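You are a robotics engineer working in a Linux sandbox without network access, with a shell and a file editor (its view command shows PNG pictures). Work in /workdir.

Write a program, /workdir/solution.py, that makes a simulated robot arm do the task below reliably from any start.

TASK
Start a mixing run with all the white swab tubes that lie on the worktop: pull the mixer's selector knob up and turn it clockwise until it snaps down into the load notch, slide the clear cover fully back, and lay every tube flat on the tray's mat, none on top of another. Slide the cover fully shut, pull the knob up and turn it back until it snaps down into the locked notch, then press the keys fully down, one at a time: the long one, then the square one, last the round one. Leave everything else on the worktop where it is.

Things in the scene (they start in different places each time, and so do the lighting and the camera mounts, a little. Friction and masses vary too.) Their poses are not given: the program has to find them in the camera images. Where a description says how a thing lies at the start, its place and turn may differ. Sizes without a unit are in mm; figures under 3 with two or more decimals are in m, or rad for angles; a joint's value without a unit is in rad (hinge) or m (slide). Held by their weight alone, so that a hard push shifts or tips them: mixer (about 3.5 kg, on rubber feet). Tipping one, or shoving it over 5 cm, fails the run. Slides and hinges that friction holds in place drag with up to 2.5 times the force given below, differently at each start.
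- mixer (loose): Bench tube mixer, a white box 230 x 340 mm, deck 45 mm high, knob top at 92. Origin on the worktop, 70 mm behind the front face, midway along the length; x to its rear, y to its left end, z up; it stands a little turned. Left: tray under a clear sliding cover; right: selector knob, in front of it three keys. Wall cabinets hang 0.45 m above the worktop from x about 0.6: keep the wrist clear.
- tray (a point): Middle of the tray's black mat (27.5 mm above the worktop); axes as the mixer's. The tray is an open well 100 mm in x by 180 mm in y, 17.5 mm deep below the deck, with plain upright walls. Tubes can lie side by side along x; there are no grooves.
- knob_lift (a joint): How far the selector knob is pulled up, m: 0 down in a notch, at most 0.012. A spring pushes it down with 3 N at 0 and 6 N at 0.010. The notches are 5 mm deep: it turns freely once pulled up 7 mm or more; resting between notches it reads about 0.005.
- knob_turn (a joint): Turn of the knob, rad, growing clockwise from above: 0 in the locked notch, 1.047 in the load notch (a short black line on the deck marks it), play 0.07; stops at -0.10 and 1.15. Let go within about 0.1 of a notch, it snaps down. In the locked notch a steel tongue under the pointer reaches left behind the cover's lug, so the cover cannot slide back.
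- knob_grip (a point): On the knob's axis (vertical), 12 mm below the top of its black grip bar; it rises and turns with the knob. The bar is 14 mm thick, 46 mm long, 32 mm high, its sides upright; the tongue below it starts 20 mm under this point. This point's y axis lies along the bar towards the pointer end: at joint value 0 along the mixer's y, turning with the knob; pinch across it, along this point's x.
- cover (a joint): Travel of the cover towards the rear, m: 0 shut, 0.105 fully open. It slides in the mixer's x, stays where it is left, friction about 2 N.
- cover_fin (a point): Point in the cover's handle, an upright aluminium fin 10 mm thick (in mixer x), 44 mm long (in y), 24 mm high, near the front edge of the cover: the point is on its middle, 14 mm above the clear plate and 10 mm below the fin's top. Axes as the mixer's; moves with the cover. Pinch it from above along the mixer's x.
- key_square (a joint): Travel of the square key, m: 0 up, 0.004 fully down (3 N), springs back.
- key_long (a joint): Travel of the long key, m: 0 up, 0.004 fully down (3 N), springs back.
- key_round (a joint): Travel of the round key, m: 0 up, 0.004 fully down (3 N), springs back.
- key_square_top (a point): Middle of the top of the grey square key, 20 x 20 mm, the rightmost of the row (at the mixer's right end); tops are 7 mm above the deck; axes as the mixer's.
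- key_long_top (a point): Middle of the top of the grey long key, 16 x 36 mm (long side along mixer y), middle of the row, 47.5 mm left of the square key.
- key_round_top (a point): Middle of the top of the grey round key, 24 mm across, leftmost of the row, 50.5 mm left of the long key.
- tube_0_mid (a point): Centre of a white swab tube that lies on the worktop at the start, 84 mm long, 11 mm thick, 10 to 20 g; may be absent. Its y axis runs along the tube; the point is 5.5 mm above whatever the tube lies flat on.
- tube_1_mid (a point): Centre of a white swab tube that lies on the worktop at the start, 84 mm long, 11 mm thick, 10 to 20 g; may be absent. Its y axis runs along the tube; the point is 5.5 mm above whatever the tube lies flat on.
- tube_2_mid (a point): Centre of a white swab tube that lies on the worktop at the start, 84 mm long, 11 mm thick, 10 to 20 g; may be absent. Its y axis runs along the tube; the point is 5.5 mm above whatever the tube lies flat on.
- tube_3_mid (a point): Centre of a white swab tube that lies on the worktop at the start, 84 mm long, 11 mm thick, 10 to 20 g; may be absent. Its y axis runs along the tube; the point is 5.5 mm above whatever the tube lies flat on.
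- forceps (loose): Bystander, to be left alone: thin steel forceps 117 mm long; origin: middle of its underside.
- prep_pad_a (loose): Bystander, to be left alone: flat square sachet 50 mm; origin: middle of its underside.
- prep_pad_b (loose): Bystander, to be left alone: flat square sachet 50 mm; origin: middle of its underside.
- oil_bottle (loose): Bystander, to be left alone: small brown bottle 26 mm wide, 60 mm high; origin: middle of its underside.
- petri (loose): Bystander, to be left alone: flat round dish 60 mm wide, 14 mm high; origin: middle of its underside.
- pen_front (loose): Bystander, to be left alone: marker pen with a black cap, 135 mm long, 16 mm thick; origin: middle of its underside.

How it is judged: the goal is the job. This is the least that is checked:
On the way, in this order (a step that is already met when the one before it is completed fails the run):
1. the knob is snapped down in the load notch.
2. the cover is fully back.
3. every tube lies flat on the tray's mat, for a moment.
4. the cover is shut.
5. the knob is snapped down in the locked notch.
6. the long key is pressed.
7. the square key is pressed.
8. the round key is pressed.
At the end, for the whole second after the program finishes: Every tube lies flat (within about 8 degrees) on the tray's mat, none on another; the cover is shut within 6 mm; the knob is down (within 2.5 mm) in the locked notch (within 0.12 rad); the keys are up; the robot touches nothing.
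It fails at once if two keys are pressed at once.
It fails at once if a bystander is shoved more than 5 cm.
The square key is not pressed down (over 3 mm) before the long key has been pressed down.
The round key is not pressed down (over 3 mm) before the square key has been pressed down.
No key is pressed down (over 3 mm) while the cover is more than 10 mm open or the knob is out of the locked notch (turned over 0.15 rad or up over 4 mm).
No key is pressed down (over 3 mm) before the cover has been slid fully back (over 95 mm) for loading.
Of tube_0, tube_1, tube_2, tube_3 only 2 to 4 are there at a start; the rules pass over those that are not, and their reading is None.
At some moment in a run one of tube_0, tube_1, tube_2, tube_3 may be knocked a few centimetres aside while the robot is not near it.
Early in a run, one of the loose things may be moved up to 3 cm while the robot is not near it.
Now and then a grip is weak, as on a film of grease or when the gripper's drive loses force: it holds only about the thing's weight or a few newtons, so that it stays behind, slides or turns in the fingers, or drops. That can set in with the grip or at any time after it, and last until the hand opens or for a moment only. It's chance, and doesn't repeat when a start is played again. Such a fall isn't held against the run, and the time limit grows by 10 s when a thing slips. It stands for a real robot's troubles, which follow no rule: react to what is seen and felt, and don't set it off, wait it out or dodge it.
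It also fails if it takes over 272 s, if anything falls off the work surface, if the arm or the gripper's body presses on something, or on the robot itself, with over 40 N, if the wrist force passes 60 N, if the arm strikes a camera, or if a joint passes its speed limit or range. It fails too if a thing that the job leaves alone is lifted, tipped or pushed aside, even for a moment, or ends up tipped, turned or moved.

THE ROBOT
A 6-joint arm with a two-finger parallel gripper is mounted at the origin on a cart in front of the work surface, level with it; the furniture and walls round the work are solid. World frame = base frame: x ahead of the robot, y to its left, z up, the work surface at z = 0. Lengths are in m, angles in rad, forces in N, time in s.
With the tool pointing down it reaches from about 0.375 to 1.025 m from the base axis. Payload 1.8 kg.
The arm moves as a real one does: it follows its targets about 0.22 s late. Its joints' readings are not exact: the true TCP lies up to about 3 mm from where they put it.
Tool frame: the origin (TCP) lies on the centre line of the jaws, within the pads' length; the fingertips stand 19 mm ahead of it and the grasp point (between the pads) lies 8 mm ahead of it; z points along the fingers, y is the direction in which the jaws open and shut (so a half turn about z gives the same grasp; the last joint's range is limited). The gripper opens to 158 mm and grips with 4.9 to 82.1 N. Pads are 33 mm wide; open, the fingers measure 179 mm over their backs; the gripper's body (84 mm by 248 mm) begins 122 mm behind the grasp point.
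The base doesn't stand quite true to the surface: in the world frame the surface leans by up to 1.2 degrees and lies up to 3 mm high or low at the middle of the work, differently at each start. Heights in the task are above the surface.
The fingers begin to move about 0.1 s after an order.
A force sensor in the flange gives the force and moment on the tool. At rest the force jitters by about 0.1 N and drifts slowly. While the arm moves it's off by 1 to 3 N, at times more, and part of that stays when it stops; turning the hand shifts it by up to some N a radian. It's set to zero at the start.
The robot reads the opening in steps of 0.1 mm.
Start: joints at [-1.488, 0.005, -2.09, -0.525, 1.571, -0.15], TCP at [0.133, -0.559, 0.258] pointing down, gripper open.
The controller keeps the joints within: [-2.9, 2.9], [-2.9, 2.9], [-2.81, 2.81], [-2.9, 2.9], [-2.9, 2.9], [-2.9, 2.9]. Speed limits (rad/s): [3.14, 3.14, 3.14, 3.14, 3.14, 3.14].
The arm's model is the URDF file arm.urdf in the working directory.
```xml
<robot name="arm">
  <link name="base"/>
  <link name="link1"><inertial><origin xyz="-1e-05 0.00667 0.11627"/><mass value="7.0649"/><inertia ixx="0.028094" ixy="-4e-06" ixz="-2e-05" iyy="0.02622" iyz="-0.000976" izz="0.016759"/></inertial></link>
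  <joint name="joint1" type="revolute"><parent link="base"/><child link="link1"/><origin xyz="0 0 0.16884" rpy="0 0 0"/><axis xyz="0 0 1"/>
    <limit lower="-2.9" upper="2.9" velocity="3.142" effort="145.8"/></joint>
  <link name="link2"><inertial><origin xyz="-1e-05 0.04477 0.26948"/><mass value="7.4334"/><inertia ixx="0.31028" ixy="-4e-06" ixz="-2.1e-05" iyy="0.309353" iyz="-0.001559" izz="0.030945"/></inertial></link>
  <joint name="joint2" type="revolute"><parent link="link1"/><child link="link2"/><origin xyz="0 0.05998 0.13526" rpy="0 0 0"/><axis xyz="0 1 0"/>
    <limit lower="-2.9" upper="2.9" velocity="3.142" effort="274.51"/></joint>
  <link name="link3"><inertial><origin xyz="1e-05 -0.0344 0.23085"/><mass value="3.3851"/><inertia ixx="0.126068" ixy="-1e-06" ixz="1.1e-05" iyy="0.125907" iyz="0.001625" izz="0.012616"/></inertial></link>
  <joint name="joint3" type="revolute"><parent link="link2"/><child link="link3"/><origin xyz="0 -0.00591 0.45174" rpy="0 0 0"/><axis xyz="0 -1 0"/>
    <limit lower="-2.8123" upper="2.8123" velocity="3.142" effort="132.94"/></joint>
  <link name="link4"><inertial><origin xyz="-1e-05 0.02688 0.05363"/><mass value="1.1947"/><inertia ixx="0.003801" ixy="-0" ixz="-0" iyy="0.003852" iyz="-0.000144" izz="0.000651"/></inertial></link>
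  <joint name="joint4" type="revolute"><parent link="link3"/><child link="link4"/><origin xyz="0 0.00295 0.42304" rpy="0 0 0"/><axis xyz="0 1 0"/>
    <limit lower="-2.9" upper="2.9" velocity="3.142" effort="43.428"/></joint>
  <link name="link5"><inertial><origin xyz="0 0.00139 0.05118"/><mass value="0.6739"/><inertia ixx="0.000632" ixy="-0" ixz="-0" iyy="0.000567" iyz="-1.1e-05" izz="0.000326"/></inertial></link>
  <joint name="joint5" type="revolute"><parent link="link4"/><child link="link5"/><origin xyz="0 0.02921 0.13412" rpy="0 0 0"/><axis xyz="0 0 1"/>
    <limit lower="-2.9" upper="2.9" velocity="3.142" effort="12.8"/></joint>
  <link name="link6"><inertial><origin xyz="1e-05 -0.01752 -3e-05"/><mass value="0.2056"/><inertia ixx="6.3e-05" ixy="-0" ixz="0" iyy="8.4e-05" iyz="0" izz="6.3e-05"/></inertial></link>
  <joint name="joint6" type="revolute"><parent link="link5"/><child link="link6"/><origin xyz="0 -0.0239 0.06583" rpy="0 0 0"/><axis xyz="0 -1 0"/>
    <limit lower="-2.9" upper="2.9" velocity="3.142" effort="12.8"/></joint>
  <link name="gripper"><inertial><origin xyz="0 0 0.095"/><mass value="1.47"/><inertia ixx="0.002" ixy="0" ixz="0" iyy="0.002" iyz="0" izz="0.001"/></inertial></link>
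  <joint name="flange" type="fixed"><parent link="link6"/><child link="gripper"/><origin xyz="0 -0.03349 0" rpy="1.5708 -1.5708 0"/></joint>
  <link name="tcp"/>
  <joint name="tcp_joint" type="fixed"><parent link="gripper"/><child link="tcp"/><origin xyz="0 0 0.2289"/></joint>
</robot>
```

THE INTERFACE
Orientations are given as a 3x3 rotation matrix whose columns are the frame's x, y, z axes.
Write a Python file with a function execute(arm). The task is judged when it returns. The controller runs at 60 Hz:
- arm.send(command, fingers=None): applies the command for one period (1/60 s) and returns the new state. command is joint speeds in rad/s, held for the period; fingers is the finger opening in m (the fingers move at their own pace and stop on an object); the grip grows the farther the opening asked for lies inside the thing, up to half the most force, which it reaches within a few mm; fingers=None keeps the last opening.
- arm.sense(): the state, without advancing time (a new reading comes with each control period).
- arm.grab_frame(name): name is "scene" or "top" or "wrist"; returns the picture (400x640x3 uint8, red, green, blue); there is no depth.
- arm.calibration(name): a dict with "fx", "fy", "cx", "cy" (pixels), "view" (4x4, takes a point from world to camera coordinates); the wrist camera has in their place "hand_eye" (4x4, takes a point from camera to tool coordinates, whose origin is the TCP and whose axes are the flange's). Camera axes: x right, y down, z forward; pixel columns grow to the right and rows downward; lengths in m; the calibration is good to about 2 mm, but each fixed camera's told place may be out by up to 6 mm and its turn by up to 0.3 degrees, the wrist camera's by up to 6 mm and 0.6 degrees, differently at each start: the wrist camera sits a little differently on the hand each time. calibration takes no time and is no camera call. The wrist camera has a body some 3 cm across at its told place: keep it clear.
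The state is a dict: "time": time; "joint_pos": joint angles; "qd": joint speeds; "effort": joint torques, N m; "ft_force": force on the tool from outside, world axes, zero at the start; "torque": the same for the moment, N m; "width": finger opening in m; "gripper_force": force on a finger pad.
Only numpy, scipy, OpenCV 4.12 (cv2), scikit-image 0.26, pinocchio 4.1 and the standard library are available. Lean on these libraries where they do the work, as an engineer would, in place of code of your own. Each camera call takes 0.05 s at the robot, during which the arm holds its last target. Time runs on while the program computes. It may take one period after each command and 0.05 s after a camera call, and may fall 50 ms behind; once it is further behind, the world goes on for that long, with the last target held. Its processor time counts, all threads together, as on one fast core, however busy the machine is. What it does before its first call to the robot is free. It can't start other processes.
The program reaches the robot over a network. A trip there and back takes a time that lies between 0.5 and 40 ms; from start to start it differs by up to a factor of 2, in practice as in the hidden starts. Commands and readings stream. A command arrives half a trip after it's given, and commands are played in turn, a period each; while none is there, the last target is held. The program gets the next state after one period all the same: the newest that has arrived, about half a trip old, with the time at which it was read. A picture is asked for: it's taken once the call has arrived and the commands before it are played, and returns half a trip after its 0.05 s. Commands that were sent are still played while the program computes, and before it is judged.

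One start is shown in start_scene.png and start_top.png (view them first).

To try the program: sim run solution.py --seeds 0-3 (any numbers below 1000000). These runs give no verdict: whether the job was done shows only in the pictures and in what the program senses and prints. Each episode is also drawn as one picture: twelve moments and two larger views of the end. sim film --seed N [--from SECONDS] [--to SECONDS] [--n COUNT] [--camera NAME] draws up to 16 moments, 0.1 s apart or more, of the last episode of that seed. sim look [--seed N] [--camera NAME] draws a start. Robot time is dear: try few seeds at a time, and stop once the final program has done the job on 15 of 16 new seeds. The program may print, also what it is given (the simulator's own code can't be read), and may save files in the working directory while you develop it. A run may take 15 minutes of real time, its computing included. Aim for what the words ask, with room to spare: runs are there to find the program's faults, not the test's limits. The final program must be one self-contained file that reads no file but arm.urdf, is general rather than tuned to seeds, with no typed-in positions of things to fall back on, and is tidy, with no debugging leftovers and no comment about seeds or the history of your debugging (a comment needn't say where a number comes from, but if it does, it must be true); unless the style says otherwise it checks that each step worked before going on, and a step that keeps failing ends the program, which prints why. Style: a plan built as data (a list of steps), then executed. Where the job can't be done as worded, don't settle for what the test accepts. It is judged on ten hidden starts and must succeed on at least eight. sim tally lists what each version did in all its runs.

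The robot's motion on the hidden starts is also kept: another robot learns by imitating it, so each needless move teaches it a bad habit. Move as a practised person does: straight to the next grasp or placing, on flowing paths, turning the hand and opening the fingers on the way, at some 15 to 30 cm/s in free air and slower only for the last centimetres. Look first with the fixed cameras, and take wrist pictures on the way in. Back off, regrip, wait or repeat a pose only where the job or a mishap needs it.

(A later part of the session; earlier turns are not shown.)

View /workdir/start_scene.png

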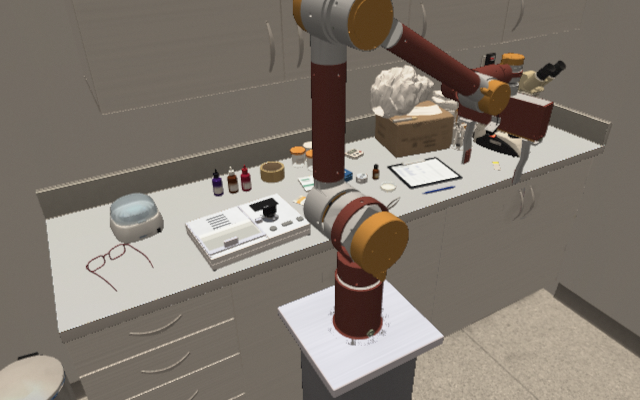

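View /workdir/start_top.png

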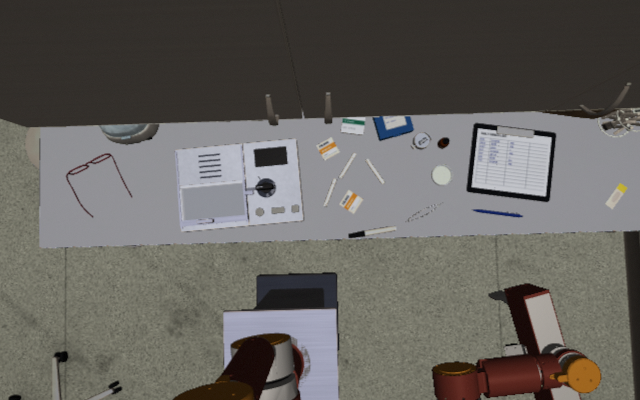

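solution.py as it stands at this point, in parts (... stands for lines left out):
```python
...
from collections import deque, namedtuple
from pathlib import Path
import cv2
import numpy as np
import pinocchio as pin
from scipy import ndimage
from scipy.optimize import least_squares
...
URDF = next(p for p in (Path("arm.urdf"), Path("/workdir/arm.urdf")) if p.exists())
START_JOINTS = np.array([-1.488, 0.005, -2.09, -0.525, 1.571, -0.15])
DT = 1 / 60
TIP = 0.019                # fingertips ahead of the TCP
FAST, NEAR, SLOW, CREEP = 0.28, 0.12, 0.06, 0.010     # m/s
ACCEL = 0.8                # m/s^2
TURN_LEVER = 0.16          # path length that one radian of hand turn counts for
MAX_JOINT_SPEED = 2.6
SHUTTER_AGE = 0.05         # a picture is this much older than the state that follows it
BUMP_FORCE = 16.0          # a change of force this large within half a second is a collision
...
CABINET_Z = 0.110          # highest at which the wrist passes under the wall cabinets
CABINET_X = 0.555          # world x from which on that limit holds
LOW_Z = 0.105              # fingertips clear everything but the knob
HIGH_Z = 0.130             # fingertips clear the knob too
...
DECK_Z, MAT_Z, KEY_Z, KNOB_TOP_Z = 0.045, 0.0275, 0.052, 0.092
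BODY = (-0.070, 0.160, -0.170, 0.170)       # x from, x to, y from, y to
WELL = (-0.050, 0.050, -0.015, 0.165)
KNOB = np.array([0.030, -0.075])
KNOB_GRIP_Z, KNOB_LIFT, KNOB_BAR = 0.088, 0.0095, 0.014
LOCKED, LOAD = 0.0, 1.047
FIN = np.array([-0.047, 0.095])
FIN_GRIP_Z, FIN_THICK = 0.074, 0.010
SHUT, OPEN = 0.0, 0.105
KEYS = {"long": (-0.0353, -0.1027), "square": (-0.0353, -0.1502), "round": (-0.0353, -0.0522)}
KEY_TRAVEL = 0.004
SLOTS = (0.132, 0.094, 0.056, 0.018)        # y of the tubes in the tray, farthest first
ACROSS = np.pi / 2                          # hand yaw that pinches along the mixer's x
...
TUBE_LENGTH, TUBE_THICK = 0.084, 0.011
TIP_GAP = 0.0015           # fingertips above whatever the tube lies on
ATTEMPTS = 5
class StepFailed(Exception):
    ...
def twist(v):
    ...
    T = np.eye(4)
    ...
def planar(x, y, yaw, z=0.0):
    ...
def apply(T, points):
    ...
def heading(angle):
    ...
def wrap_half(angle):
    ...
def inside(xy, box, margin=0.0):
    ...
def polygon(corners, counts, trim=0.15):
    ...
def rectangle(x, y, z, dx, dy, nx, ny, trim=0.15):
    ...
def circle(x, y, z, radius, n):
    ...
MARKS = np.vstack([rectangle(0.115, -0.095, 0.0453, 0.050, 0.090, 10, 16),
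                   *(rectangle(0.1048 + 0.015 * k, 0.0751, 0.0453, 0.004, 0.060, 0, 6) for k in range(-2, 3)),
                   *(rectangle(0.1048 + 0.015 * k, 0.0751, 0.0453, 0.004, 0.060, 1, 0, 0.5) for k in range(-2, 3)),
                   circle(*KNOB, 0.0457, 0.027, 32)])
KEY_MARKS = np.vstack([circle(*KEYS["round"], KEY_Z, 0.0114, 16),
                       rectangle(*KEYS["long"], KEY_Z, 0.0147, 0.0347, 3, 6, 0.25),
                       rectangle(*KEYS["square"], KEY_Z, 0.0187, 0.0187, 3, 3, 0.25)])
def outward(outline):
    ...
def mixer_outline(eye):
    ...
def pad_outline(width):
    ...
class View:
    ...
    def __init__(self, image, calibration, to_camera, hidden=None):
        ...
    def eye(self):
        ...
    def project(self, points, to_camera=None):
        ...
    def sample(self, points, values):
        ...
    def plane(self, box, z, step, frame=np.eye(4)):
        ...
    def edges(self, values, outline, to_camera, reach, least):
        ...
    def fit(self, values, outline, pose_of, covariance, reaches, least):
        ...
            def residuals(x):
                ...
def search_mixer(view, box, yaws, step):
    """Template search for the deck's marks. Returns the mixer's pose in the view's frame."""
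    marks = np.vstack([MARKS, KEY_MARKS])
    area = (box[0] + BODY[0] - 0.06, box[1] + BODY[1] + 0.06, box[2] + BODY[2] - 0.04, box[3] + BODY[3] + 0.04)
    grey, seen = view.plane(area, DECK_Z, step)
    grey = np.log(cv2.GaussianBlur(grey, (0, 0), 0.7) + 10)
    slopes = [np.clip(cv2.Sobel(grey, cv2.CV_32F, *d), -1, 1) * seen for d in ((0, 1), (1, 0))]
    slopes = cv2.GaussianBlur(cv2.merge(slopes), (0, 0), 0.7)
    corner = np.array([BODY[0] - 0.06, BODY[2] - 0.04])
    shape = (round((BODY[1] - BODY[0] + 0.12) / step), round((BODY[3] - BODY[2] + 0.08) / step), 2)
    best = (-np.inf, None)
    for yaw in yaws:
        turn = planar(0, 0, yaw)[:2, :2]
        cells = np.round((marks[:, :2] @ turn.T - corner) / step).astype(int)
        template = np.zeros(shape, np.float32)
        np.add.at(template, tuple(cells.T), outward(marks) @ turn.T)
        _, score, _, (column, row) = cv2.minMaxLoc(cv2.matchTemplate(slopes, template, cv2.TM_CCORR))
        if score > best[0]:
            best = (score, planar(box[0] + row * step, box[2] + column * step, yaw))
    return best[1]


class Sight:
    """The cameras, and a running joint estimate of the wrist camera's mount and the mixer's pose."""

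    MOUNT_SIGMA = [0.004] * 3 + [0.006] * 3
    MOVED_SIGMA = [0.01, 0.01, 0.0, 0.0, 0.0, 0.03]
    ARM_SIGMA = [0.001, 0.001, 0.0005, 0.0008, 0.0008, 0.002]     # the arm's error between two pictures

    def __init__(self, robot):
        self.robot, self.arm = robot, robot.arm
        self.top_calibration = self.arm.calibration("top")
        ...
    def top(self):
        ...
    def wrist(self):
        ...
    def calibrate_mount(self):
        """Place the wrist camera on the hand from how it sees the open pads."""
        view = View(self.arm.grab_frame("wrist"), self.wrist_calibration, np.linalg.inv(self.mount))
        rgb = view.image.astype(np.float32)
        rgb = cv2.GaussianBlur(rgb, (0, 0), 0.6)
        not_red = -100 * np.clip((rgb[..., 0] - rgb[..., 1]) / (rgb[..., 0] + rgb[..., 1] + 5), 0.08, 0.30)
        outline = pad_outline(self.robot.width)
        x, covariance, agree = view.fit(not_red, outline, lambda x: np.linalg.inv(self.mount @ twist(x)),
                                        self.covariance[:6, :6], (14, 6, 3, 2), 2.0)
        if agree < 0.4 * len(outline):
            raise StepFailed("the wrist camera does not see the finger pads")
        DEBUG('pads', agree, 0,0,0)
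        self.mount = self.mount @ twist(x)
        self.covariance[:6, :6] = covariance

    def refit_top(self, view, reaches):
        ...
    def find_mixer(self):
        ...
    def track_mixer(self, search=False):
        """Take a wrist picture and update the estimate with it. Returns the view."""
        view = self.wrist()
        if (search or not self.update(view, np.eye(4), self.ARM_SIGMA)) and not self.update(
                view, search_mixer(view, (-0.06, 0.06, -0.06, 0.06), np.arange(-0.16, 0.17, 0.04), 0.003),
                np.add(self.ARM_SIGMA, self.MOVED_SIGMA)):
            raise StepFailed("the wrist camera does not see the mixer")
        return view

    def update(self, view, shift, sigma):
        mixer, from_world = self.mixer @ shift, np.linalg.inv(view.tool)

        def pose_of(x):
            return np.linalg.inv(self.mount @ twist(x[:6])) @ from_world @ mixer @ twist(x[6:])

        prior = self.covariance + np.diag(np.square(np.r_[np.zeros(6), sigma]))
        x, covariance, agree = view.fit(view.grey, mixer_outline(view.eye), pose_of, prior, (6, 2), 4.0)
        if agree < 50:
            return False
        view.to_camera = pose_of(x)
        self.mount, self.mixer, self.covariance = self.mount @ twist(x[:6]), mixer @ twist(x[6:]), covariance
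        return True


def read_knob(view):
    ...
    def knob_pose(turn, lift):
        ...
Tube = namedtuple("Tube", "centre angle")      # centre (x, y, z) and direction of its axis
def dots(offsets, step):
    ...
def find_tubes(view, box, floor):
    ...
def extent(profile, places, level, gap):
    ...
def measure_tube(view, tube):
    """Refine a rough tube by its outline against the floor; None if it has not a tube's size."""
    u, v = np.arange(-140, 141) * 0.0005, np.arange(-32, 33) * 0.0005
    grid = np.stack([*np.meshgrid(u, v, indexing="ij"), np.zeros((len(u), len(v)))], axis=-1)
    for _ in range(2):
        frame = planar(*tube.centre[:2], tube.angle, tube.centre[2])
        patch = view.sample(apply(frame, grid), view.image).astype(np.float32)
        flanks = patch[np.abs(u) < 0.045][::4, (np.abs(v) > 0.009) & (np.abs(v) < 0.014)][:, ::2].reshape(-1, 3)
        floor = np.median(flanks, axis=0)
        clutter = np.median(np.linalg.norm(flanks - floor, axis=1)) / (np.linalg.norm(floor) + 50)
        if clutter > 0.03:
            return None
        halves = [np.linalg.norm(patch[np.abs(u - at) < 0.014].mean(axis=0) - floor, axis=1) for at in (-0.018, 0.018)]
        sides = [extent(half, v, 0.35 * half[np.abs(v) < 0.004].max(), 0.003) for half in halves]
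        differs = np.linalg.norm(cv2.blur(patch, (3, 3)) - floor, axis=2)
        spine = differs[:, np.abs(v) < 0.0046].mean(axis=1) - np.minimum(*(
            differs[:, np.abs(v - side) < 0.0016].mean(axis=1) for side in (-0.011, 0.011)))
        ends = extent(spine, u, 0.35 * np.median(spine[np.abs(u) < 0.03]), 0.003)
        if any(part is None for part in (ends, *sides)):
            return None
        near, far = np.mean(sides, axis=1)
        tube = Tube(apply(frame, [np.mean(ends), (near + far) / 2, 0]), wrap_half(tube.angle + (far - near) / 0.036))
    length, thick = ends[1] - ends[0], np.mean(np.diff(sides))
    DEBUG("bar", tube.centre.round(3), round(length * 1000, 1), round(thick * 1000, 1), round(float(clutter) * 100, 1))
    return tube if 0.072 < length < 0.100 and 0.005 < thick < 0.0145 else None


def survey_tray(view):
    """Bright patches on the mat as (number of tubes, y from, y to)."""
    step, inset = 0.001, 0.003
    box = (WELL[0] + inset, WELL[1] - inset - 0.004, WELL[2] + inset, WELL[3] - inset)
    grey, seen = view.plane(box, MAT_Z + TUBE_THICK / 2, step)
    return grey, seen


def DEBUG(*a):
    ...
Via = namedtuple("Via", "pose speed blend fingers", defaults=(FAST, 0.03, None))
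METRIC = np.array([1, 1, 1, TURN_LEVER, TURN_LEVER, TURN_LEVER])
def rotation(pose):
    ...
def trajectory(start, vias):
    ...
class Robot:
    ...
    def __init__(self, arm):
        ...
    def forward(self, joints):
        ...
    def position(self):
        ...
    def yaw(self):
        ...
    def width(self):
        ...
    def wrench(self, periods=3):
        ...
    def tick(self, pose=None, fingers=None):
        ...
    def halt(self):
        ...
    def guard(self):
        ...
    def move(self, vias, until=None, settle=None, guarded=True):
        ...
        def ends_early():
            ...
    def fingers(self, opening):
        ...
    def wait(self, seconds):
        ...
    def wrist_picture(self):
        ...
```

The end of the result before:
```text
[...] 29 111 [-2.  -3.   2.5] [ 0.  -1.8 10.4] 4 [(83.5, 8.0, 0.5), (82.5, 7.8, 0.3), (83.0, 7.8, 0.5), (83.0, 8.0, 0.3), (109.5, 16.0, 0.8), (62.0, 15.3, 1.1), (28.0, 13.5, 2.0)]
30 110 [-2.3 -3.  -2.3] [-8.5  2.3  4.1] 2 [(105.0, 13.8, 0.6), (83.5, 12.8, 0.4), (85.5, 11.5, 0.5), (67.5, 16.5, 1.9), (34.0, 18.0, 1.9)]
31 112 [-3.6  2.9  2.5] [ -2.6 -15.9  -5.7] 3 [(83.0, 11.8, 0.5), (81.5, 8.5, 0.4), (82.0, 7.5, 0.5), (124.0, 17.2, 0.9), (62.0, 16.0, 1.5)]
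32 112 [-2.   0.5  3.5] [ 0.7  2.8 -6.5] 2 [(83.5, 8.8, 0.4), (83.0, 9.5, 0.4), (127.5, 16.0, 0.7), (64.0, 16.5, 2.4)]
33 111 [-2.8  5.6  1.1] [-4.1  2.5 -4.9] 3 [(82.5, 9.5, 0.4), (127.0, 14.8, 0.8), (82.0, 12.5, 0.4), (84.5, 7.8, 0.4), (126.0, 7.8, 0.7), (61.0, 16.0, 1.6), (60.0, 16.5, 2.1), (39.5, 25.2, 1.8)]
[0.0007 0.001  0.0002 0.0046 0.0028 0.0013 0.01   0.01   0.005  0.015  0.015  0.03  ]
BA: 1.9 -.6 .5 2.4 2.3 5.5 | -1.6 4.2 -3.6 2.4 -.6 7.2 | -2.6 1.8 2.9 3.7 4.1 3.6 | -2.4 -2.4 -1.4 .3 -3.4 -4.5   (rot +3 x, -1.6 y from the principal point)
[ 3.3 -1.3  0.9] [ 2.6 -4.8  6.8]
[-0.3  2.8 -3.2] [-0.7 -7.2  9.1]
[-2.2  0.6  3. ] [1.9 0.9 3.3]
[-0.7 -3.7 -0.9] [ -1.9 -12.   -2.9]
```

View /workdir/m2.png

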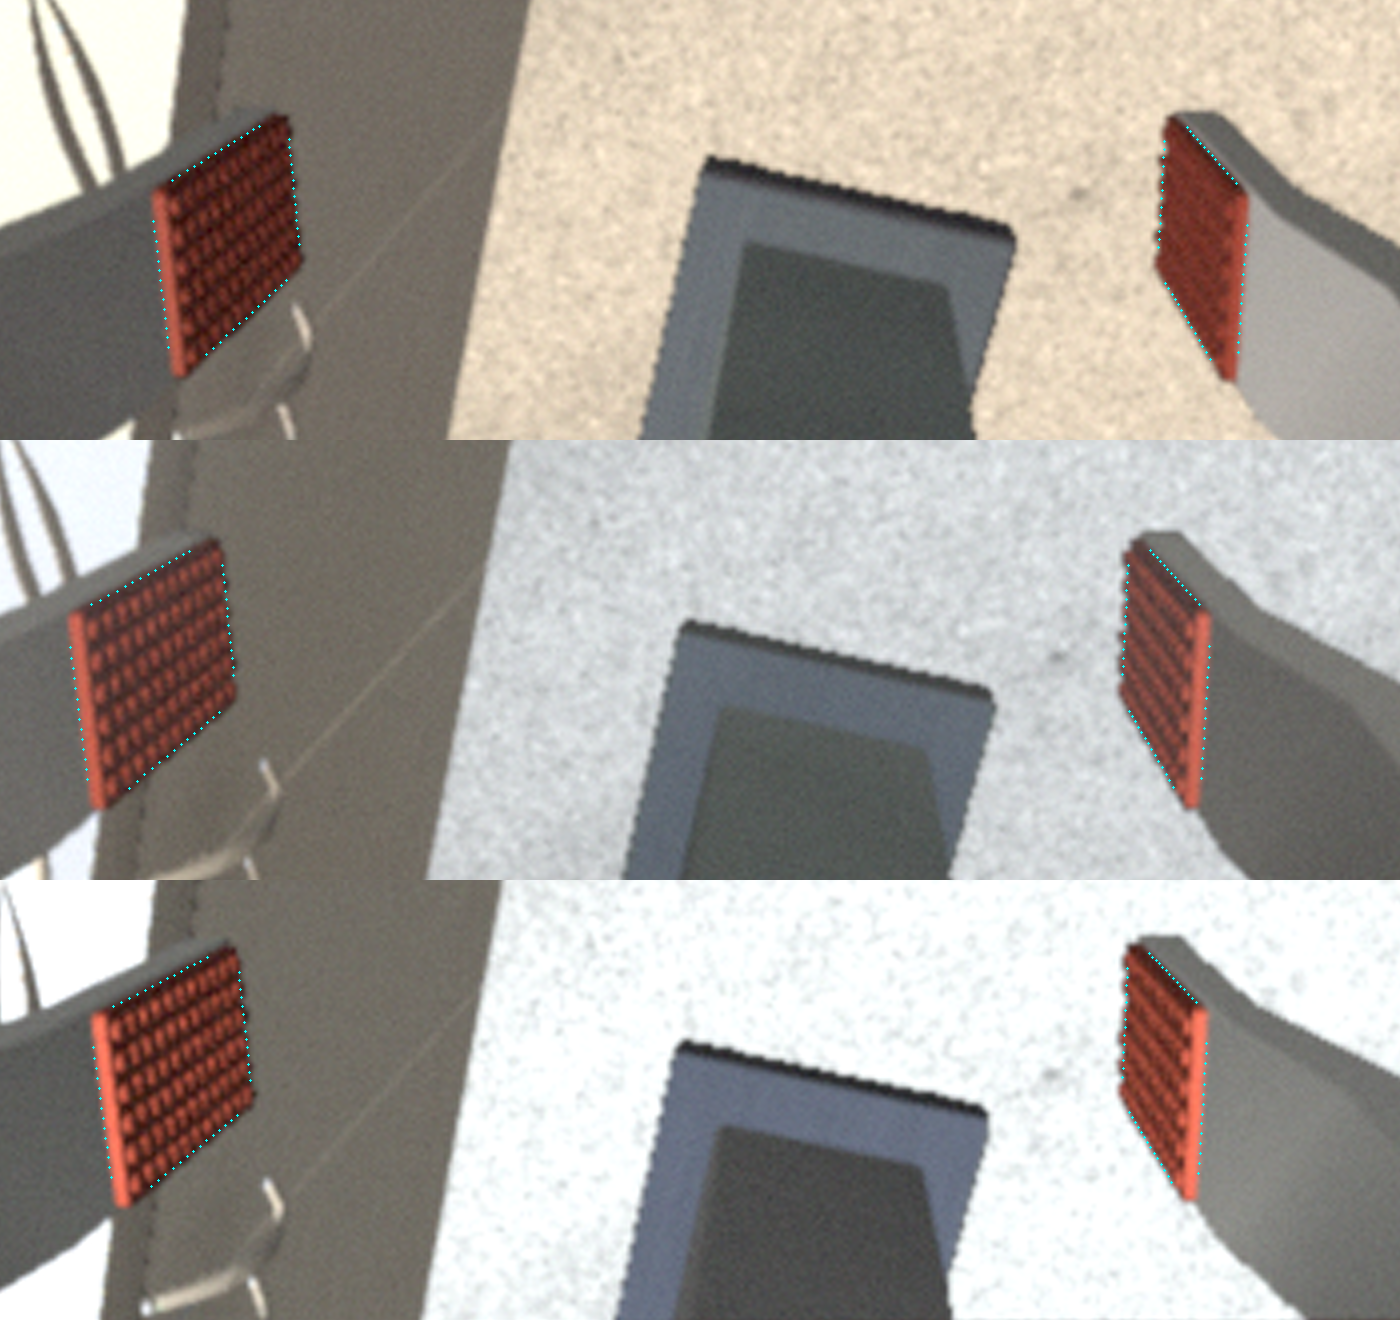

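```bash
cd /workdir; python - <<'E'
s=open('solution.py').read()
def rep(a,b,n=1):
    global s
    assert s.count(a)>=1,a
    s=s.replace(a,b)
rep('''    MOUNT_SIGMA = [0.004] * 3 + [0.006] * 3
''','''    MOUNT_SIGMA = [0.0003, 0.0003, 0.0004, 0.005, 0.005, 0.002]   # about the TCP, once the pads are seen
''')
rep('''        x, covariance, agree = view.fit(not_red, outline, lambda x: np.linalg.inv(self.mount @ twist(x)),
                                        self.covariance[:6, :6], (14, 6, 3, 2), 2.0)
''','''        x, _, agree = view.fit(not_red, outline, lambda x: np.linalg.inv(planar(*x) @ self.mount),
                               np.diag(np.square([0.005, 0.005, 0.01, 0.005])), (14, 6, 3, 2), 2.0)
''')
rep('''        self.mount = self.mount @ twist(x)
        self.covariance[:6, :6] = covariance
''','''        self.mount = planar(*x) @ self.mount
''')
rep("np.linalg.inv(self.mount @ twist(x[:6]))","np.linalg.inv(twist(x[:6]) @ self.mount)")
rep("self.mount @ twist(x[:6]), mixer","twist(x[:6]) @ self.mount, mixer")
rep("np.arange(-0.16, 0.17, 0.04), 0.003)","np.arange(-0.12, 0.13, 0.06), 0.004)")
rep('''        if agree < 50:
            return False''','''        DEBUG("mixer", agree, (x * 1000).round(1))
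        if agree < 50:
            return False''')
rep('''    return tube if 0.072 < length < 0.100 and 0.005 < thick < 0.0145 else None''',
'''    darkest = patch[(u > ends[0] + 0.003) & (u < ends[1] - 0.003)][:, np.abs(v) < 0.003].mean(axis=(1, 2)).min(initial=255)
    return tube if 0.072 < length < 0.094 and 0.005 < thick < 0.0145 and darkest > 0.6 * floor.mean() else None''')
a=s.index('def survey_tray');b=s.index('def DEBUG')
s=s[:a]+'''def tray_map(view):
    """Cells (x, y) of the tray at the height of lying tubes, which are bright, and which are visible."""
    step, box = 0.001, (WELL[0] + 0.004, WELL[1] - 0.008, WELL[2] + 0.003, WELL[3] - 0.003)
    grey, seen = view.plane(box, MAT_Z + TUBE_THICK / 2, step)
    deck, deck_seen = view.plane((-0.02, 0.08, -0.045, -0.025), DECK_Z, 0.004)
    level = (np.percentile(grey[seen], 30) + np.median(deck[deck_seen])) / 2
    cells = np.moveaxis(np.indices(grey.shape), 0, -1) * step + (box[0], box[2])
    return cells, (grey > level) & seen, seen


'''+s[b:]
s+='''

# ========================================== Job ==========================================

# A Stop is a Via in the mixer's frame. A yaw of None is filled in, so the hand turns on the way.
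Stop = namedtuple("Stop", "x y z yaw speed blend fingers", defaults=(None, FAST, 0.03, None))


class Job:
    """The steps of the task. Each checks its result and raises StepFailed if it is not right."""

    def __init__(self, arm):
        self.robot = Robot(arm)
        self.sight = Sight(self.robot)
        self.knob_turn, self.cover = LOCKED, SHUT
        self.loaded = 0

    # ---- Moving in the mixer's frame ----

    @property
    def mixer_yaw(self):
        return np.arctan2(self.sight.mixer[1, 0], self.sight.mixer[0, 0])

    def local(self, position):
        return apply(np.linalg.inv(self.sight.mixer), position)

    @property
    def here(self):
        return Stop(*self.local(self.robot.target[:3]), self.robot.target[3] - self.mixer_yaw)

    def go(self, stops, **options):
        stops = [self.here] + list(stops)
        points = np.array([stop[:3] for stop in stops])
        along = np.r_[0, np.cumsum(np.linalg.norm(np.diff(points, axis=0), axis=1) + 1e-6)]
        known = [i for i, stop in enumerate(stops) if stop.yaw is not None]
        yaws = np.interp(along, along[known], [stops[i].yaw for i in known]) + self.mixer_yaw
        up = self.sight.mixer[:3, 2]
        vias = [Via(np.r_[point, yaw, -up[1], up[0]], *stop[4:])
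                for point, yaw, stop in zip(apply(self.sight.mixer, points), yaws, stops)]
        return self.robot.move(vias[1:], **options)

    def route(self, goal):
        """Stops from here to a goal at travel height, clear of the knob and the cabinets.

        The cabinets may leave no room to rise above the knob, so the open fingers slide onto
        and off its bar from the side.
        """
        here, stops = self.here, []
        at_knob = [np.linalg.norm(np.array(stop[:2]) - KNOB) < 0.03 for stop in (here, goal)]
        if all(at_knob):
            return [goal]
        side = np.sign(here.y - goal.y)
        if at_knob[0]:
            stops.append(Stop(KNOB[0], KNOB[1] - 0.055 * side, LOW_Z, ACROSS, blend=0.02))
        elif here.z < LOW_Z - 0.01:
            stops.append(here._replace(z=LOW_Z, blend=np.clip(0.6 * (LOW_Z - here.z), 0.02, 0.04)))
        if at_knob[1]:
            stops.append(Stop(KNOB[0], KNOB[1] + 0.06 * side, LOW_Z, ACROSS, fingers=goal.fingers))
        elif not at_knob[0]:
            for y in KNOB[1] + np.array([0.06, -0.06]) * side:
                if min(here.y, goal.y) < y < max(here.y, goal.y):
                    x = here.x + (goal.x - here.x) * (y - here.y) / (goal.y - here.y)
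                    x -= max(0, apply(self.sight.mixer, [x, y, 0])[0] - (CABINET_X - 0.025))
                    stops.append(Stop(x, y, HIGH_Z, blend=0.05, fingers=goal.fingers))
        return stops + [goal]

    def pushes(self, direction, force, rest=None):
        """A test for the hand meeting `force` against a direction in the mixer's frame."""
        rest = self.robot.wrench(12) if rest is None else rest
        axis = self.sight.mixer[:3, :3] @ direction
        return lambda: (rest - self.robot.wrench())[:3] @ axis > force

    def pinch(self, thickness, name):
        self.robot.fingers(thickness - 0.006)
        if abs(self.robot.width - thickness) > 0.003:
            raise StepFailed(f"the fingers did not close on the {name}")

    # ---- Steps ----

    def look_around(self):
        self.sight.calibrate_mount()
        self.sight.find_mixer()

    def approach_mixer(self):
        """Swing round to the knob's right and see exactly where the mixer stands."""
        swing = self.local([0.44, -0.28, 0.19])
        self.go([Stop(*swing, blend=0.25, fingers=0.044)] * bool(self.here.y < swing[1]) + [
            Stop(KNOB[0], KNOB[1] - 0.110, LOW_Z + 0.005, ACROSS),
            Stop(KNOB[0], KNOB[1] - 0.080, LOW_Z + 0.003, ACROSS, NEAR)])
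        self.sight.track_mixer(search=True)

    def turn_knob(self, notch):
        robot = self.robot
        opening = 0.044 if self.knob_turn < 0.2 else 0.080
        grip = Stop(*KNOB, KNOB_GRIP_Z, ACROSS - self.knob_turn, NEAR, fingers=opening)
        self.go(self.route(grip), settle=0.001)
        try:
            self.pinch(KNOB_BAR, "knob")
            rest = robot.wrench(6)
            raised = grip._replace(z=KNOB_GRIP_Z + KNOB_LIFT, speed=SLOW, fingers=None)
            self.go([raised], settle=0.0012)
            DEBUG("lift", (robot.wrench(4) - rest).round(2))
            if self.go([raised._replace(yaw=ACROSS - notch, speed=0.2)], settle=0.001,
                       until=lambda: abs(robot.wrench()[5] - rest[5]) > 0.8):
                raise StepFailed("the knob does not turn")
        finally:
            robot.fingers(0.044 if self.here.yaw > ACROSS - 0.2 else 0.080)
            self.knob_turn, lift = read_knob(self.sight.track_mixer())
            DEBUG("knob", self.knob_turn, lift)
        if abs(self.knob_turn - notch) > 0.09 or lift > 0.003:
            raise StepFailed("the knob has not snapped into its notch")

    def slide_cover(self, travel):
        robot = self.robot
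        grip = Stop(FIN[0] + self.cover, FIN[1], FIN_GRIP_Z, ACROSS, NEAR, fingers=0.036)
        above = grip._replace(z=LOW_Z - 0.003, speed=FAST, blend=0.02)
        on_fin = np.linalg.norm(np.subtract(self.here[:3], grip[:3])) < 0.01
        self.go(([] if on_fin else self.route(above)) + [grip], settle=0.0015)
        rest, way = robot.wrench(6), 1 if travel == OPEN else -1
        try:
            self.pinch(FIN_THICK, "cover's fin")
            end = grip._replace(x=FIN[0] + travel, fingers=None)
            stopped = self.go([end._replace(x=end.x - 0.003 * way, speed=0.15, blend=0.001),
                               end._replace(x=end.x + 0.006 * way, speed=CREEP)],
                              until=self.pushes([way, 0, 0], 9.0, rest))
            self.cover = self.local(robot.position)[0] - FIN[0] - way * (robot.width - FIN_THICK) / 2
            DEBUG("cover", stopped, self.cover, robot.width)
        finally:
            robot.fingers(0.036)
        if not stopped or abs(self.cover - travel) > 0.003:
            raise StepFailed("the cover has not reached its stop")
        self.cover = travel

    def worktop_tubes(self):
        view = self.sight.top()
        tubes = find_tubes(view, (-0.26, 0.22, -0.72, -0.12), 0.0)
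        return view, [t for t in tubes if inside(apply(self.sight.mixer, t.centre), (0.32, 0.65, -0.62, 0.6))]

    def load_tubes(self):
        while True:
            view, tubes = self.worktop_tubes()
            if not tubes:
                return
            self.pick(max(tubes, key=lambda t: t.centre[1]))
            self.place()

    def hand_yaw(self, tube):
        """Of the two yaws that grasp a tube, the one in the wrist's range that takes less turning."""
        x, y, _ = apply(self.sight.mixer, tube.centre)
        yaws = [a for a in wrap_half(tube.angle) + np.pi * np.arange(-1, 2)
                if abs(a + self.mixer_yaw - np.arctan2(y, x)) < 2.6]
        return min(yaws, key=lambda a: abs(a - self.here.yaw) + abs(a))

    def pick(self, rough):
        robot = self.robot
        above = Stop(*rough.centre[:2], LOW_Z, self.hand_yaw(rough), fingers=0.044)
        self.go(self.route(above) + [above._replace(z=0.070, speed=NEAR)])
        x, y, _ = rough.centre
        tubes = find_tubes(self.sight.wrist(), (x - 0.08, x + 0.08, y - 0.08, y + 0.08), 0.0)
        if not tubes:
            raise StepFailed("the tube is not where it was")
        tube = min(tubes, key=lambda t: np.linalg.norm(t.centre - rough.centre))
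        DEBUG("tube", (tube.centre - rough.centre).round(4), tube.angle - rough.angle)
        yaw = above.yaw + wrap_half(tube.angle - above.yaw)
        grip = Stop(*tube.centre[:2], TIP + TIP_GAP, yaw, SLOW, fingers=0.024)
        touched = self.go([grip._replace(z=grip.z + 0.022, speed=NEAR, blend=0.01), grip], settle=0.001,
                          until=self.pushes([0, 0, -1], 6.0))
        DEBUG("touched", touched, self.local(robot.position))
        self.pinch(TUBE_THICK, "tube")

    def place(self):
        robot = self.robot
        y = SLOTS[self.loaded]
        above = Stop(-0.001, y, LOW_Z + 0.005, 0.0)
        if self.go(self.route(above) + [above._replace(z=0.088, speed=NEAR)], until=lambda: robot.width < 0.008):
            raise StepFailed("dropped")
        self.sight.track_mixer()
        down = above._replace(z=MAT_Z + TIP + TIP_GAP, speed=SLOW)
        touched = self.go([down._replace(z=down.z + 0.022, speed=NEAR, blend=0.01), down], settle=0.001,
                          until=self.pushes([0, 0, -1], 5.0))
        DEBUG("placed", touched, self.local(robot.position), robot.width)
        robot.fingers(0.022)
        self.sight.track_mixer()
        self.loaded += 1

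    def press_key(self, name):
        here = self.here
        above = Stop(*KEYS[name], KEY_Z + TIP + 0.016, ACROSS, blend=0.01, fingers=0.0)
        stops = [here._replace(z=above.z, blend=0.008), above] if here.z < above.z else self.route(above)
        self.go(stops + [above._replace(z=KEY_Z + TIP + 0.002, speed=NEAR)])
        pressed = self.go([above._replace(z=KEY_Z + TIP - KEY_TRAVEL + 0.001, speed=0.03, blend=0.001),
                           above._replace(z=KEY_Z + TIP - KEY_TRAVEL - 0.005, speed=CREEP)],
                          until=self.pushes([0, 0, -1], 6.5))
        depth = KEY_Z + TIP - self.local(self.robot.position)[2]
        DEBUG("key", pressed, depth)
        if not pressed or abs(depth - KEY_TRAVEL) > 0.0025:
            raise StepFailed("the key did not go fully down")

    def withdraw(self):
        self.go([self.here._replace(z=LOW_Z, speed=NEAR)], settle=0.003)


PLAN = [
    (Job.look_around,),
    (Job.approach_mixer,),
    (Job.turn_knob, LOAD),
    (Job.slide_cover, OPEN),
    (Job.load_tubes,),
    (Job.slide_cover, SHUT),
    (Job.turn_knob, LOCKED),
    (Job.press_key, "long"),
    (Job.press_key, "square"),
    (Job.press_key, "round"),
    (Job.withdraw,),
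]


def execute(arm):
    job = Job(arm)
    for step, *arguments in PLAN:
        name = " ".join([step.__name__, *map(str, arguments)])
        for _ in range(ATTEMPTS):
            try:
                step(job, *arguments)
                break
            except StepFailed as failure:
                print(f"{name}: {failure}")
        else:
            print(f"Stopped: {name} failed {ATTEMPTS} times.")
            return
    print("The mixing run is started.")
'''
open('solution.py','w').write(s)
E
cat > devtail.py <<'E'

# ---------------- dev recorder ----------------
import pickle as _p, time as _t, traceback as _tb
_execute=execute
class _Rec:
    def __init__(s,arm): s.arm=arm;s.log=[];s.pics=[];s.job=None;s.msgs=[]
    def calibration(s,n): return s.arm.calibration(n)
    def sense(s): return s.arm.sense()
    def send(s,v,f=None):
        f=_inject(s,f)
        st=s.arm.send(v,f);s.log.append((st,s.job.robot.target.copy(),s.job.sight.mixer,f));return st
    def grab_frame(s,n):
        a=s.arm.sense();im=s.arm.grab_frame(n);s.pics.append((n,im,a,s.arm.sense(),s.job.sight.mixer,s.job.sight.mount));return im
def _inject(r,f): return f
def execute(arm):
    global DEBUG
    r=_Rec(arm);init=Job.__init__
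    def i2(self,a): r.job=self;init(self,a)
    Job.__init__=i2
    def DEBUG(*a):
        if a[0]!='bar' or _BARS: r.msgs.append((r.job.robot.state['time'],a))
    import builtins
    globals()['print']=lambda *a:r.msgs.append((r.job.robot.state['time'],('>>>',)+a))
    try: _execute(r)
    except Exception: builtins.print(_tb.format_exc())
    np.set_printoptions(precision=4,suppress=True,linewidth=200)
    tag='%.0f'%(arm.calibration('top')['view'][0,3]*-1e5)
    builtins.print('tag',tag)
    for t,a in r.msgs: builtins.print('%.2f'%t,*[round(float(x),4) if isinstance(x,float) else x for x in a])
    _p.dump(dict(log=r.log,pics=r.pics,msgs=r.msgs,cal={n:arm.calibration(n) for n in('top','wrist','scene')}),open(f'/workdir/d/r_{tag}.pkl','wb'))
_BARS=False
E
cat solution.py devtail.py > dev.py; time sim run dev.py --seeds 1
```

```text
seed 1: ran (28.08 s, 0.67 s of it while the program computed)
  peaks (forces smoothed over 0.04 s; joint_speed as a share of its limit): {'wrist_N': 32.32, 'joint_speed': 0.46}
  printed:
    tag 12483
    0.00 pads 110 0 0 0
    4.13 mixer 123 [ 0.  -0.   0.8 -5.9  0.7 -0.5  2.8 -0.9 -5.2  0.4  8.  -2.2]
    6.67 lift [ 8.87  1.41 -9.    0.25 -2.77  0.03]
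    9.17 mixer 157 [ 0.  -0.   0.   3.9 11.1 -0.1 -0.8  1.1  1.8  9.4  8.4 -0.3]
    9.17 knob 1.0395 0.0012
    13.05 cover True 0.1036 0.0099
    13.60 >>> load_tubes: the hand ran into something
    16.15 tube [ 0.0013 -0.008   0.    ] -0.0486
    17.08 touched True [-0.0625 -0.3145  0.0227]
    17.57 >>> load_tubes: the hand ran into something
    19.22 tube [ 0.0003 -0.0073  0.    ] -0.008
    20.15 touched True [-0.0927 -0.4324  0.0232]
    20.62 >>> load_tubes: the hand ran into something
    22.27 tube [ 0.0005 -0.0074  0.    ] -0.0069
    23.19 touched True [-0.066  -0.3112  0.0227]
    23.68 >>> load_tubes: the hand ran into something
    25.32 tube [ 0.0011 -0.0071  0.    ] -0.0278
    26.26 touched True [-0.0966 -0.4358  0.0232]
    26.73 >>> load_tubes: the hand ran into something
    26.73 >>> Stopped: load_tubes failed 5 times.
seed 1 drawn, picture: /workdir/pics/film_6_1.png
1 run

real	1m3.403s
user	0m0.027s
sys	0m0.015s
```

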